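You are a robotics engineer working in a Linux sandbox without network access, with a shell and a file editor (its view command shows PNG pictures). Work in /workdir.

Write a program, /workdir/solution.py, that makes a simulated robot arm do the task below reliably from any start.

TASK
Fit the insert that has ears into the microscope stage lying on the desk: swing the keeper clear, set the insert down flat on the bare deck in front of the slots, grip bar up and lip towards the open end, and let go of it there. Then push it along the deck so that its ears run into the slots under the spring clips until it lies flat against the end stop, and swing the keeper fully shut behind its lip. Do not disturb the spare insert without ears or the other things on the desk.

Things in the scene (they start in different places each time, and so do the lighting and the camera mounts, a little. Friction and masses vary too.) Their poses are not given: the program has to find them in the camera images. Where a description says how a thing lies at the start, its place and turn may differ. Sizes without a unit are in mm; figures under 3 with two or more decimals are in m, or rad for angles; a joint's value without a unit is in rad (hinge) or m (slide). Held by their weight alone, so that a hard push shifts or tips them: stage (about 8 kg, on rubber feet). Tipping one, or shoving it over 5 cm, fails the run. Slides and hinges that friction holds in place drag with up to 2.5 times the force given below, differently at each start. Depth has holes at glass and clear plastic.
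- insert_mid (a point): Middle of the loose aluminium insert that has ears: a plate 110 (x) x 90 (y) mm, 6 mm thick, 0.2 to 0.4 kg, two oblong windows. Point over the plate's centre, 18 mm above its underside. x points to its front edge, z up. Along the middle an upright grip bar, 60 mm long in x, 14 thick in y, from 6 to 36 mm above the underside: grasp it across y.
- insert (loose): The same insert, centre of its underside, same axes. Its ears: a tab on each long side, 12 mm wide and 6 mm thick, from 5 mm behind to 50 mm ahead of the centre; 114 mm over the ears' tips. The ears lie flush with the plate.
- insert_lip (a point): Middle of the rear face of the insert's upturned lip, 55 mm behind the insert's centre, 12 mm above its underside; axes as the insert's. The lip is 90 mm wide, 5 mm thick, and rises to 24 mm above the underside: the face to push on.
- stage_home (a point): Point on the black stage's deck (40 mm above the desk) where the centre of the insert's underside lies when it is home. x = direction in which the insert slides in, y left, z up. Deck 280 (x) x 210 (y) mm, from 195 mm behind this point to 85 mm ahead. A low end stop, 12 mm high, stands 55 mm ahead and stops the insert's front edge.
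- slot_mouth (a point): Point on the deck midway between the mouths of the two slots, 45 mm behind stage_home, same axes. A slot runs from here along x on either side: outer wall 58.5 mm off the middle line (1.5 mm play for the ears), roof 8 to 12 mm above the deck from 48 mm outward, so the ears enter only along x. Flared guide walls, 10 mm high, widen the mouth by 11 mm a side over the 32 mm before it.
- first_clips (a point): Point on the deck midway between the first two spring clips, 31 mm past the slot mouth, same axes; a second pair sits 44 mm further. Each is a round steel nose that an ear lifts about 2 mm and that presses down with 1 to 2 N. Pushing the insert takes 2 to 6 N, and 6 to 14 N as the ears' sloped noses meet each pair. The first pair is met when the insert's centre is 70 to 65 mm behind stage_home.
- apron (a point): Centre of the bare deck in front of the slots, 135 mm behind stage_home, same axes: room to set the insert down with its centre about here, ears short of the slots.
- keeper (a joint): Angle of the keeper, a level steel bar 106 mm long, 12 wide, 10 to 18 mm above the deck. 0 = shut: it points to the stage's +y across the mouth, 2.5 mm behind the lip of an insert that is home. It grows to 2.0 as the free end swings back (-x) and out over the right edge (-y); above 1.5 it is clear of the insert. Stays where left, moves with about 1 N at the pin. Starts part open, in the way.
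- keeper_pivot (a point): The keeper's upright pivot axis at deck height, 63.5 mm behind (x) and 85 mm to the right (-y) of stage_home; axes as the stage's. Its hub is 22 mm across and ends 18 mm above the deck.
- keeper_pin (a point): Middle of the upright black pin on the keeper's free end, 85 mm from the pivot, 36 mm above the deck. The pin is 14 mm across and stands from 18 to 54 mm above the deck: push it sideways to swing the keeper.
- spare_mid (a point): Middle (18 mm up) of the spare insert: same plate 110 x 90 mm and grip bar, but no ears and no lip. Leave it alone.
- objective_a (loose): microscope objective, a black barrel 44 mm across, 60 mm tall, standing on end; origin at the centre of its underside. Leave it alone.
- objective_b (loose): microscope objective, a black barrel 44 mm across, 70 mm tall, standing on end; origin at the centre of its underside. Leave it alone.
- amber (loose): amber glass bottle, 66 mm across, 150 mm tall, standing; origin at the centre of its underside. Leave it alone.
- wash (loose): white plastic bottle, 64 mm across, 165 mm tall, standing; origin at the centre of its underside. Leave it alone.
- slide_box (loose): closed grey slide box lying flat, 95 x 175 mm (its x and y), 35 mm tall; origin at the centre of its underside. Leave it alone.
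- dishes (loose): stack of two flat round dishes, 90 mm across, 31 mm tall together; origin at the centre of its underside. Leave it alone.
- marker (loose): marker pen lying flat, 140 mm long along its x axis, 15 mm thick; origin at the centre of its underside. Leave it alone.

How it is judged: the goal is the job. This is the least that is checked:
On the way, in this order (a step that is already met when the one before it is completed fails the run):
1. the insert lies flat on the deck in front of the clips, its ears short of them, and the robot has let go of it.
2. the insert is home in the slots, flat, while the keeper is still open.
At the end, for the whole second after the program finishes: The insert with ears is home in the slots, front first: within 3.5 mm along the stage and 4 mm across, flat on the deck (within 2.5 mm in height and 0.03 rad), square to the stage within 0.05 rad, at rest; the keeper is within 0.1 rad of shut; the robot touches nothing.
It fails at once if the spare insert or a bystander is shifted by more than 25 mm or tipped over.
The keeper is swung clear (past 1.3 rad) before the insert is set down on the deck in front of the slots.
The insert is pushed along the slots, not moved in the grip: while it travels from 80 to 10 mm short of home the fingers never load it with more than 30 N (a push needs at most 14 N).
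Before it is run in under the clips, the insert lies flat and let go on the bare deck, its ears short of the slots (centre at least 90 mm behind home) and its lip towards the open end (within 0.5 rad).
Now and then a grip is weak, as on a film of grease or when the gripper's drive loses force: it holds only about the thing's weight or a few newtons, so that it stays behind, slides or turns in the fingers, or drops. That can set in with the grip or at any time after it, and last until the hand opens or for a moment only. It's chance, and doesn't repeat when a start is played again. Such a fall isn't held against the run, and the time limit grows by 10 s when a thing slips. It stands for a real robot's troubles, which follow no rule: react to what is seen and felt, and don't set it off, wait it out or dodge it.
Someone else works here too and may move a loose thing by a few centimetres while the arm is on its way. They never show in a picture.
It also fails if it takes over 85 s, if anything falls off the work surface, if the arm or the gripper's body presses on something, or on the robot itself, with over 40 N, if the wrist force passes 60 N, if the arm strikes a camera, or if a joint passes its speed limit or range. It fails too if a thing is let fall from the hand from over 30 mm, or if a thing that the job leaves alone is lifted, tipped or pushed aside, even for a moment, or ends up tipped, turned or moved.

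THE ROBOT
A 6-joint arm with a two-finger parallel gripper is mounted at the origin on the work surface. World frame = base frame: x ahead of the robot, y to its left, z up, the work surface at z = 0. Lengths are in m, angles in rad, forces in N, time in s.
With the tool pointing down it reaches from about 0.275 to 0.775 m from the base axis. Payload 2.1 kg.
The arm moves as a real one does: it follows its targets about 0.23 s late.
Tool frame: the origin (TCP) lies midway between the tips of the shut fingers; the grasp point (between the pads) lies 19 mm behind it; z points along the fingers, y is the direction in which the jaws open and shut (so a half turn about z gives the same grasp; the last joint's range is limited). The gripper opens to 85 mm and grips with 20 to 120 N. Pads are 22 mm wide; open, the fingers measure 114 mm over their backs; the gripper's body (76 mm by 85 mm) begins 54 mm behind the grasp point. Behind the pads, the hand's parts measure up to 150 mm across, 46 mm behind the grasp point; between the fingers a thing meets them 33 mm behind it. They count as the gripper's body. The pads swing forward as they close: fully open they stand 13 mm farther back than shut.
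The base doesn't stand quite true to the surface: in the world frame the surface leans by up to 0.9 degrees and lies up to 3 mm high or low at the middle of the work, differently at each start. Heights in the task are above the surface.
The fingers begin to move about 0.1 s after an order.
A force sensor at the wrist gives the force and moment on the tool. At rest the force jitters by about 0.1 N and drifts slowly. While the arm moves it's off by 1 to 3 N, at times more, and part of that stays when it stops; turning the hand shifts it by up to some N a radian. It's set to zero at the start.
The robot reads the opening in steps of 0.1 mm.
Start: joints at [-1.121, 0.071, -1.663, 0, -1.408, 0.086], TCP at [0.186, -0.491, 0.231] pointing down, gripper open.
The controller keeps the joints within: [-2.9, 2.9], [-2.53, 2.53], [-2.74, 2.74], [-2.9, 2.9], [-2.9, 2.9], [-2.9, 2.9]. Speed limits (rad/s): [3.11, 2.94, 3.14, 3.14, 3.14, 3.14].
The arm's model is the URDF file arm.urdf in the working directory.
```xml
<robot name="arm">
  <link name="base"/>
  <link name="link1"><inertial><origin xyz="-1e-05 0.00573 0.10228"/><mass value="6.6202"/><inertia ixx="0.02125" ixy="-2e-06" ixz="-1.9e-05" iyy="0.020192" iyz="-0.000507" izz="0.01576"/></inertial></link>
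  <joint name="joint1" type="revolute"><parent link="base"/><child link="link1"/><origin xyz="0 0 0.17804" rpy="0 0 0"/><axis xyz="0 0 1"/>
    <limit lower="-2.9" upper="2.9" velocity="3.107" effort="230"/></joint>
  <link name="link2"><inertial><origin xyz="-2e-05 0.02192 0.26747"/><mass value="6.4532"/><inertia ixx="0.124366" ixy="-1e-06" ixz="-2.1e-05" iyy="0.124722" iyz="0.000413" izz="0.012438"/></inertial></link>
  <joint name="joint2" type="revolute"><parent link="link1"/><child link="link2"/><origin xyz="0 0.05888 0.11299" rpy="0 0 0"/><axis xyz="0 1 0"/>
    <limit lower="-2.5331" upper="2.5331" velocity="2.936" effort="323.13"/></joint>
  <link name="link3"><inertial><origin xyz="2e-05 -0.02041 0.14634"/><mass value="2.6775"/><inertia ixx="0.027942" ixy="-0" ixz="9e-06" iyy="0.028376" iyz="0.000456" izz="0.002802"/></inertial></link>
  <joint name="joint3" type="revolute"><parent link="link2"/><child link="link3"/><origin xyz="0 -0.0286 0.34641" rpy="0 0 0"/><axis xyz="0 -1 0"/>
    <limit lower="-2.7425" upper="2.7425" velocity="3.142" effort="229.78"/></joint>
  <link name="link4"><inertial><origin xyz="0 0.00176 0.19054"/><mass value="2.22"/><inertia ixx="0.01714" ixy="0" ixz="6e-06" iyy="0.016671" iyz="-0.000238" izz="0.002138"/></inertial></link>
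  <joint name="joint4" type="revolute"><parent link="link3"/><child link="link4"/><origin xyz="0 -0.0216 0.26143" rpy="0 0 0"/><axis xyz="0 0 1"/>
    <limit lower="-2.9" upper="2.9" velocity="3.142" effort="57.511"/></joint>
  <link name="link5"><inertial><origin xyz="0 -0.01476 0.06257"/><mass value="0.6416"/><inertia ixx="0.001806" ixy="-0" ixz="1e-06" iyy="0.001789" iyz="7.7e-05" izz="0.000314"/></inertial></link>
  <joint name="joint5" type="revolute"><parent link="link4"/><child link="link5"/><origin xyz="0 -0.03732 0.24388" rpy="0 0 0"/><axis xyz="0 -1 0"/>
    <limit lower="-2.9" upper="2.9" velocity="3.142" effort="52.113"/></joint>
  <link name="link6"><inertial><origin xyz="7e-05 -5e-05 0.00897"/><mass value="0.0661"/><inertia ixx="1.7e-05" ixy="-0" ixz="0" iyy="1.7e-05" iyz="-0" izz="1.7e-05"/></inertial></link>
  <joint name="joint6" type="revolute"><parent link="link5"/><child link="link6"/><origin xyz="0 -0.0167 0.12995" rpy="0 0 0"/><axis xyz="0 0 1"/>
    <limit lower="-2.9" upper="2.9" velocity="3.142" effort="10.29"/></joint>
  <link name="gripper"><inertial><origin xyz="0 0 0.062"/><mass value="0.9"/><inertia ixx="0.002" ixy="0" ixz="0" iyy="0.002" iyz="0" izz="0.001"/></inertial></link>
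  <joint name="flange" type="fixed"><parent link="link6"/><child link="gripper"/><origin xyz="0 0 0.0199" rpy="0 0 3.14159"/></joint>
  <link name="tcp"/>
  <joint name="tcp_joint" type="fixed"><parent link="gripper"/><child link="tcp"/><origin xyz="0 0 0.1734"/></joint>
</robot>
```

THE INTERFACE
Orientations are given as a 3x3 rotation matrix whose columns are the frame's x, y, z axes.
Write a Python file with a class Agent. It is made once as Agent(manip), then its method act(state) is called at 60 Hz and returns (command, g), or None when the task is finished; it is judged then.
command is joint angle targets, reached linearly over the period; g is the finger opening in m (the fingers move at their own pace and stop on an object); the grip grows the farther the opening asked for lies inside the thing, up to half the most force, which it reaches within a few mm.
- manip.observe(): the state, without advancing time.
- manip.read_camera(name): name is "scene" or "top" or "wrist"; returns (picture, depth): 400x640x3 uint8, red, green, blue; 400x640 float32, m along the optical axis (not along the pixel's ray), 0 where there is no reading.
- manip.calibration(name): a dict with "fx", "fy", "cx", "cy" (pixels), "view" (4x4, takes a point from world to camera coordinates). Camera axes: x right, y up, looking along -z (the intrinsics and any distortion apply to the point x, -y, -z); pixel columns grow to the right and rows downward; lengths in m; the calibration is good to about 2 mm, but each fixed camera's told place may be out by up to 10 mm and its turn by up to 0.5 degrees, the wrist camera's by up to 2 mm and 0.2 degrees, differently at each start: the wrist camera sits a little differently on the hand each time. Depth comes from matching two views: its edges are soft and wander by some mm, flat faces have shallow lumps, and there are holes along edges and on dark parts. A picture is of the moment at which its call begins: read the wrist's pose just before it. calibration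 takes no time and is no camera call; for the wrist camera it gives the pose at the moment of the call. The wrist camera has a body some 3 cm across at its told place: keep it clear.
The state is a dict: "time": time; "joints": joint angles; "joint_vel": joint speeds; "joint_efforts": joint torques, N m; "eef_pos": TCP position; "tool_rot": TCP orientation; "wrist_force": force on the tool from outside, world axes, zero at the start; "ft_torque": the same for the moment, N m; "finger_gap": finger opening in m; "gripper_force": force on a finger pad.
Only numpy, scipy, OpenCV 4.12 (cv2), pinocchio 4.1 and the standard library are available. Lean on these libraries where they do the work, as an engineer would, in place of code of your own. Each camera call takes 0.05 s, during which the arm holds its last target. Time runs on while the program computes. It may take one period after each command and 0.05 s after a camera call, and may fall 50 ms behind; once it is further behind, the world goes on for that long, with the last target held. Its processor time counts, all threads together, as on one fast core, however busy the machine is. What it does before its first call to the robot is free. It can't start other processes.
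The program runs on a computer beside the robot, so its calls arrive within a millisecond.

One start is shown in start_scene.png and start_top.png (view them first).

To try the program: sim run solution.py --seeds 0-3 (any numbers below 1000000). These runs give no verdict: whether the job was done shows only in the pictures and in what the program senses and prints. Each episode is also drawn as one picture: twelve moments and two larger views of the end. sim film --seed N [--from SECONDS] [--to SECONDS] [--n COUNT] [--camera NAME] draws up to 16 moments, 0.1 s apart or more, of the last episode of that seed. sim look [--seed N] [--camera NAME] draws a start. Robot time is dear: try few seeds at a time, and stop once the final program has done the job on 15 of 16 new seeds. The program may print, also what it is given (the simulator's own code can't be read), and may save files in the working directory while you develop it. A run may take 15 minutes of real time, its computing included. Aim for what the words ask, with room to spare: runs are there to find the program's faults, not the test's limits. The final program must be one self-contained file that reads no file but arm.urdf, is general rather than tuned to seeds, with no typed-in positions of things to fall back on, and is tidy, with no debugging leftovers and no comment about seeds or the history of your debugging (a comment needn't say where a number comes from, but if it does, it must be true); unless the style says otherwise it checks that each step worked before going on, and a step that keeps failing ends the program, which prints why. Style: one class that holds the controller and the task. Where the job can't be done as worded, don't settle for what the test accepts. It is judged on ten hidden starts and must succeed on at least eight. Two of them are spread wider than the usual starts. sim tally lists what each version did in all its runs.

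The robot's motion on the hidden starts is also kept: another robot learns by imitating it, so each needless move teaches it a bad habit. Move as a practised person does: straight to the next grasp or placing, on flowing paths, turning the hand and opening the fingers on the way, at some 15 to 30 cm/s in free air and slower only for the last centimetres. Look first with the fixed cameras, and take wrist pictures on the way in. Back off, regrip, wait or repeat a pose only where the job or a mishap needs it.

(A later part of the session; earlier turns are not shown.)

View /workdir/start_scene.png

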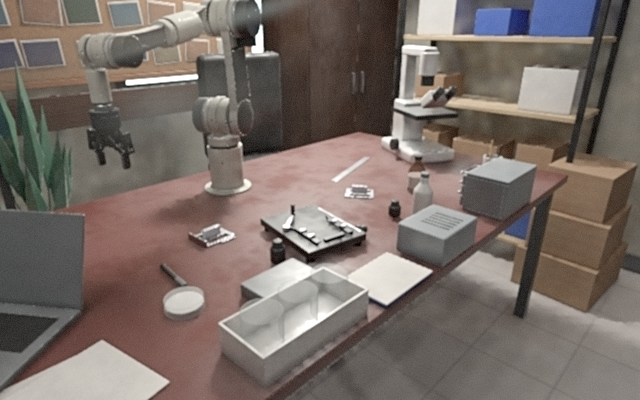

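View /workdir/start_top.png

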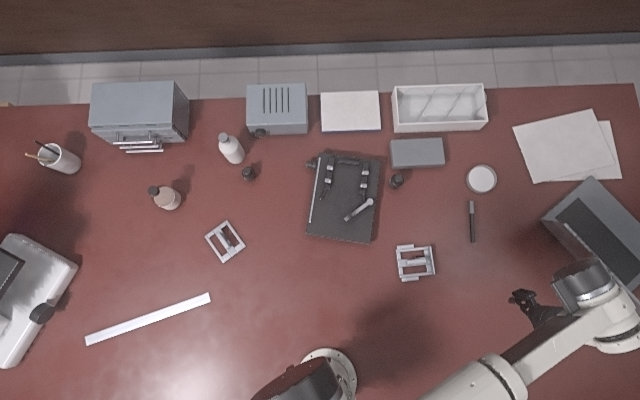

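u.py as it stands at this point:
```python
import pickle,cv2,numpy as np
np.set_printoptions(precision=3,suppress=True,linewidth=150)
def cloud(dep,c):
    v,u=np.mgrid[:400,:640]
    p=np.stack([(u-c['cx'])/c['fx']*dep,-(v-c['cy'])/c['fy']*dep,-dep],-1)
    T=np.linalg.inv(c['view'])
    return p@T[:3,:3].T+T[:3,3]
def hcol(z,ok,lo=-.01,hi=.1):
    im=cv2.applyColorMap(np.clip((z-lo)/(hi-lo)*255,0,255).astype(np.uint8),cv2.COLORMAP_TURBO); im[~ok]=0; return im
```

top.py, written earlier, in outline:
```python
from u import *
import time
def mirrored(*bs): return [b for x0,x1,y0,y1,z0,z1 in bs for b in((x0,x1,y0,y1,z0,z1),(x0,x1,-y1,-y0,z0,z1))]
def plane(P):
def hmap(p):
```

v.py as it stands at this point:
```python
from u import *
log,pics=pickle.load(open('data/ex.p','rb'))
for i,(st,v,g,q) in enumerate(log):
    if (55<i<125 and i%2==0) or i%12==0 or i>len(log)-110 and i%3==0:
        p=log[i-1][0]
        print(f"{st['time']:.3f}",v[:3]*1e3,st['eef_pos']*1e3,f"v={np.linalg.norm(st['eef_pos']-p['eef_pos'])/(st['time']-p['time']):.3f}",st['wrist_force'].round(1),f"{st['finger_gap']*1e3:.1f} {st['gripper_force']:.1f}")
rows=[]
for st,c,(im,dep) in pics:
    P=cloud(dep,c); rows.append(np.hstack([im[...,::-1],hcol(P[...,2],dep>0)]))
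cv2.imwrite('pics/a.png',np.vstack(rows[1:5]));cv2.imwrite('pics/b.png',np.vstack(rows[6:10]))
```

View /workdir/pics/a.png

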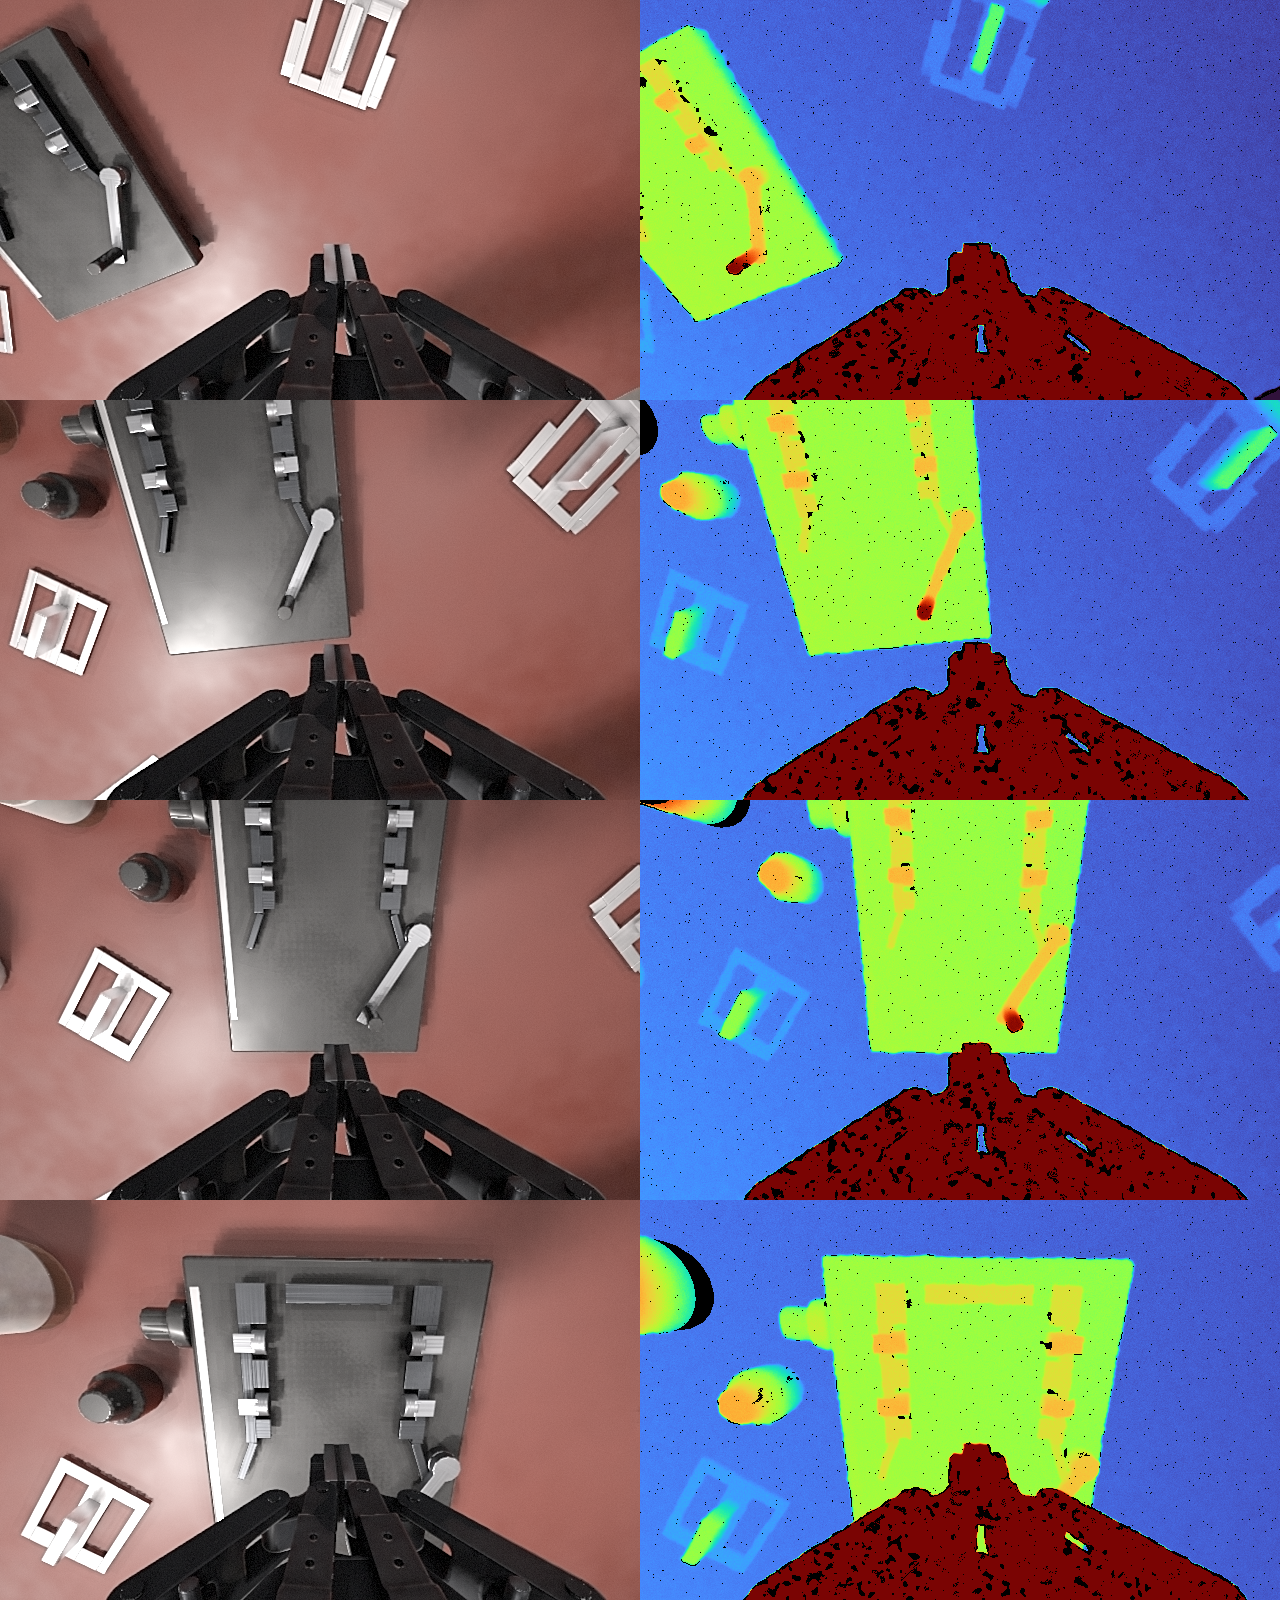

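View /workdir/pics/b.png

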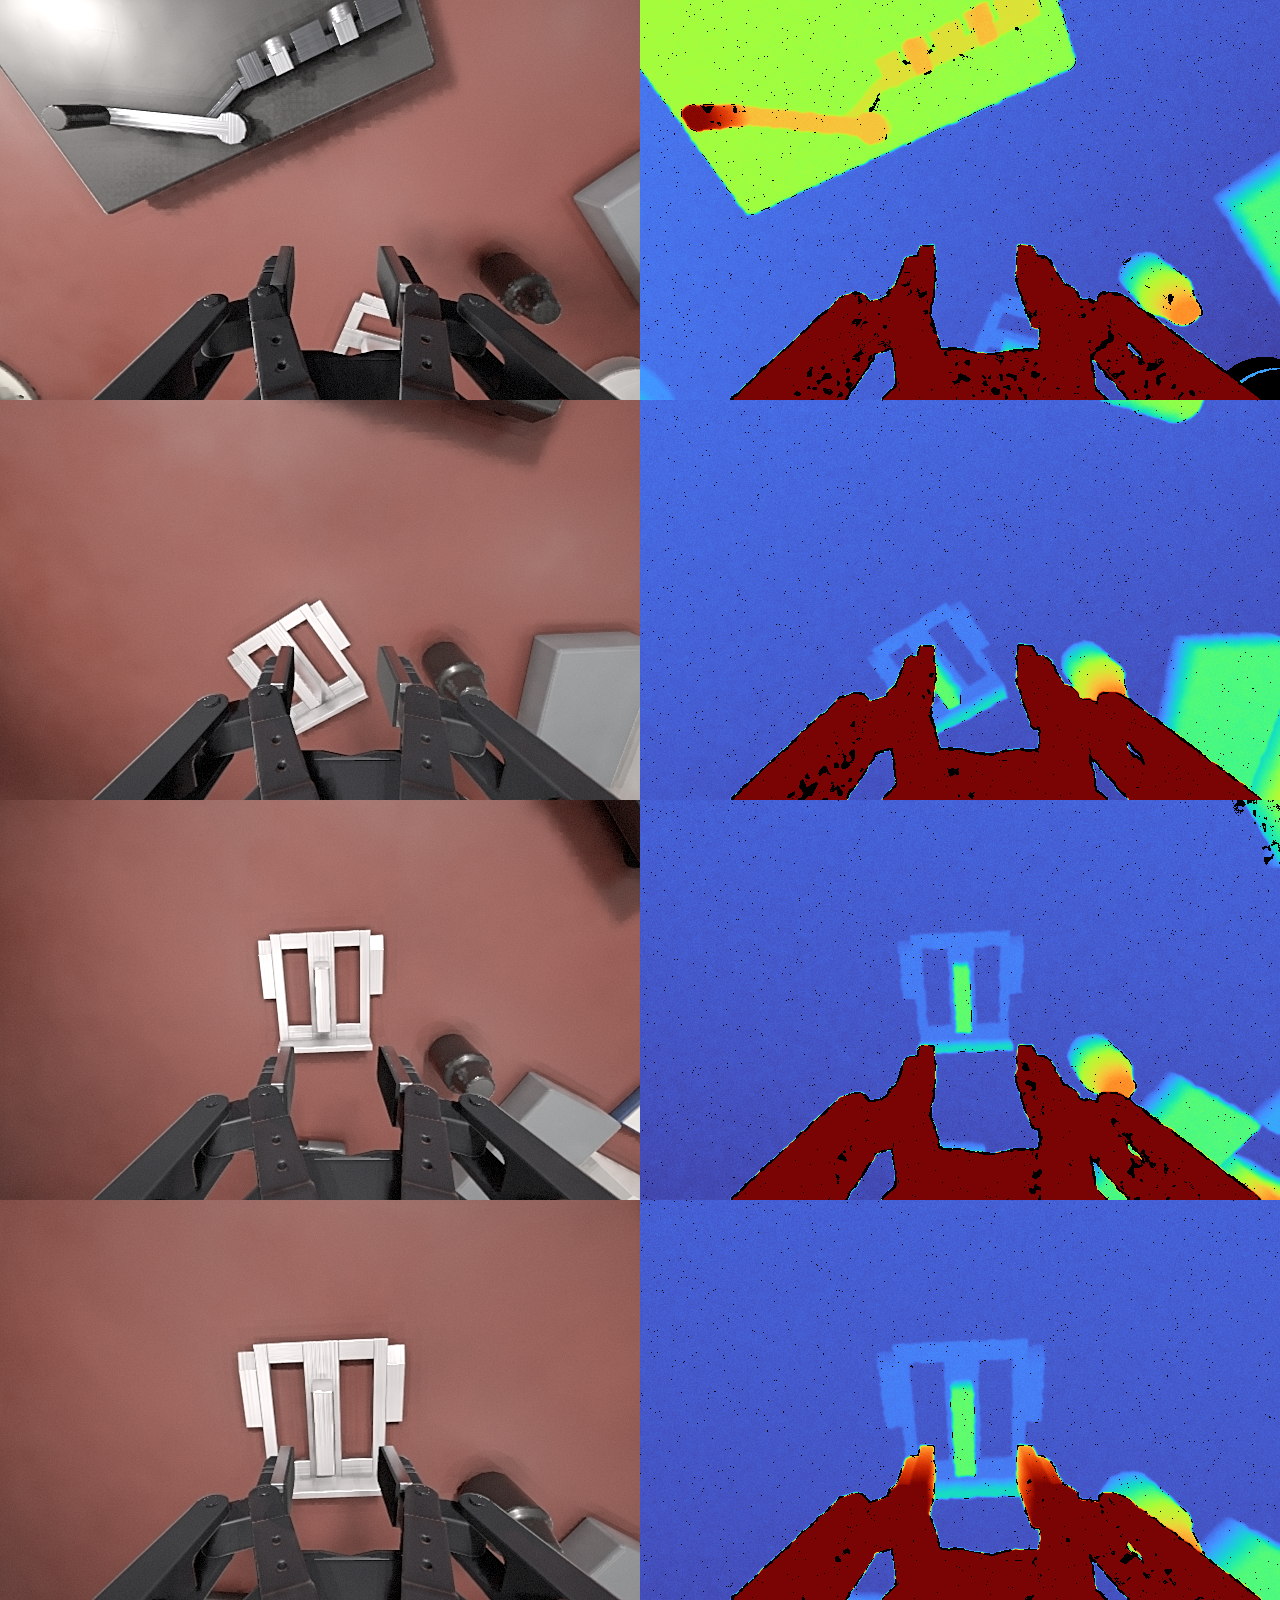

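```bash
cd /workdir; cat > v.py <<'E'
from u import *
from top import plane
log,pics=pickle.load(open('data/ex.p','rb'))
for st,c,(im,dep) in pics:
    P=cloud(dep,c); k=(dep>0)&(P[...,2]<.02)&(P[...,2]>-.02); pl=plane(P[k]); print(st['eef_pos'],pl[:2]*57.3,1e3*pl@[.35,-.1,1],1e3*pl@[*st['eef_pos'][:2],1])
def ortho(i,x,y,yaw,z,ext,sc):
    st,c,(im,dep)=pics[i]; P=cloud(dep,c); k=(dep>0)&(P[...,2]<.02)&(P[...,2]>-.02); pl=plane(P[k])
    h=(P[...,2]-P[...,:2]@pl[:2]-pl[2]).astype(np.float32)
    a,b=np.meshgrid(np.arange(ext[1],ext[0],-1/sc)*1e-3,np.arange(ext[2],-ext[2],-1/sc)*1e-3,indexing='ij')
    X=x+a*np.cos(yaw)-b*np.sin(yaw);Y=y+a*np.sin(yaw)+b*np.cos(yaw);Z=pl[0]*X+pl[1]*Y+pl[2]+z
    q=np.stack([X,Y,Z],-1)@c['view'][:3,:3].T+c['view'][:3,3]
    u=(c['cx']+c['fx']*q[...,0]/-q[...,2]).astype(np.float32);v=(c['cy']-c['fy']*q[...,1]/-q[...,2]).astype(np.float32)
    o=[cv2.remap(im[...,::-1].copy(),u,v,1),cv2.remap(hcol(h,dep>0,z-.015,z+.015),u,v,0)]
    for m in o:
        for g in range(-200,200,10):
            cv2.circle(m,(int(ext[2]*sc),int((ext[1]-g)*sc)),1,(0,255,0),-1);cv2.circle(m,(int((ext[2]-g)*sc),int(ext[1]*sc)),1,(0,255,0),-1)
    return np.hstack(o)
cv2.imwrite('pics/a.png',ortho(4,.577,.078,-.26,.052,(-110,100,115),4))
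cv2.imwrite('pics/b.png',ortho(9,.446,-.256,2.11,.006,(-70,70,70),6))
# fingers
for i in (4,9):
  st,c,(im,dep)=pics[i]; P=(cloud(dep,c)[dep>0]-st['eef_pos'])@st['tool_rot']*1e3
  for z in range(0,-80,-5):
    p=P[(abs(P[:,2]-z+2.5)<2.5)&(abs(P[:,0])<45)]
    if len(p)>3: print(i,z,len(p),np.percentile(p[:,0],[2,50,98]).round(1),np.percentile(p[:,1],[1,99]).round(1))
E
python v.py
```

View /workdir/pics/a.png

View /workdir/pics/b.png

```text
[ 0.244 -0.367  0.223] [0.078 0.676] 3.736725835088934 0.43698503106662745
[ 0.343 -0.153  0.209] [-0.018  0.695] 2.7783998339363642 2.1330570478369624
[0.426 0.035 0.196] [-0.079  0.67 ] 2.213998824679702 3.6847518716336767
[0.46 0.11 0.19] [-0.108  0.661] 2.028917570183318 4.238850731561066
[0.55  0.09  0.111] [-0.127  0.677] 2.115826035592037 3.9238512715328007
[0.53  0.019 0.114] [-0.196  0.649] 2.62518529214786 3.357169440547663
[ 0.503 -0.079  0.12 ] [-0.248  0.577] 3.0004880866265853 2.550339090191309
[ 0.473 -0.179  0.126] [-0.226  0.491] 2.93895425659734 1.7798709140051963
[ 0.45  -0.256  0.13 ] [-0.173  0.438] 2.6544692963023073 1.160787657064203
[ 0.45  -0.256  0.061] [-0.168  0.427] 2.5258813332478622 1.0699931348190743
[ 0.35  -0.1    0.029] [-0.244  0.517] 2.414392281876857 2.4156028705479393
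4 0 39 [-44.6   5.    8.5] [-49.9  71.7]
4 -5 115 [-20.5   8.6   9.5] [-12.5  48.1]
4 -10 229 [-16.2   6.3   9.6] [-13.1  40.4]
4 -15 275 [-15.1   6.6   9.9] [-19.6  44.3]
4 -20 294 [-13.2   7.8   9.7] [-13.1  50.2]
4 -25 374 [-30.2   6.1   9.7] [-37.   44.7]
4 -30 304 [-27.9   8.7   9.8] [-39.8  71.5]
4 -35 506 [-21.    6.7   9.8] [-43.5  55.2]
4 -40 489 [-25.4   8.7  11.7] [-68.9  51.1]
4 -45 1075 [-14.6   9.7  11.9] [-38.2  43. ]
4 -50 1747 [-11.5   9.8  11.9] [-38.6  44. ]
4 -55 3325 [-10.6   3.9  10.8] [-38.8  39.4]
4 -60 2039 [-10.7   9.2  13.6] [-47.1  47.3]
4 -65 2520 [-11.   10.   15.6] [-48.2  50.9]
4 -70 4333 [-10.    9.6  15.9] [-49.6  51.3]
4 -75 4729 [-6.   9.8 15.8] [-53.7  55.1]
9 0 76 [-42.7  -7.4   7.4] [-46.7 112.5]
9 -5 163 [-37.3   2.9   9.6] [-40.2 101.9]
9 -10 328 [-31.3   5.4   9.8] [-42.3 105.8]
9 -15 396 [-31.    5.4   9.6] [-64.9  96.5]
9 -20 466 [-35.8   5.1   9.6] [-38.2  96.8]
9 -25 476 [-35.    5.3  10. ] [-47.7  78.7]
9 -30 540 [-28.    5.5   9.8] [-57.6  91.3]
9 -35 681 [-30.3   5.5   9.7] [-61.3  75.5]
9 -40 629 [-25.9   4.8  10.5] [-58.1  68.5]
9 -45 924 [-21.4   9.7  12. ] [-55.5  63.6]
9 -50 1629 [-17.4   9.8  11.9] [-54.3  60.3]
9 -55 4420 [-12.    2.1  11.1] [-53.1  56.7]
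9 -60 2344 [-13.    7.1  12. ] [-56.4  60.9]
9 -65 2474 [-12.8   9.7  15.5] [-58.   59.3]
9 -70 3397 [-11.2  10.   15.9] [-58.6  60.9]
9 -75 5110 [-5.6  9.5 15.9] [-59.8  60.8]
```

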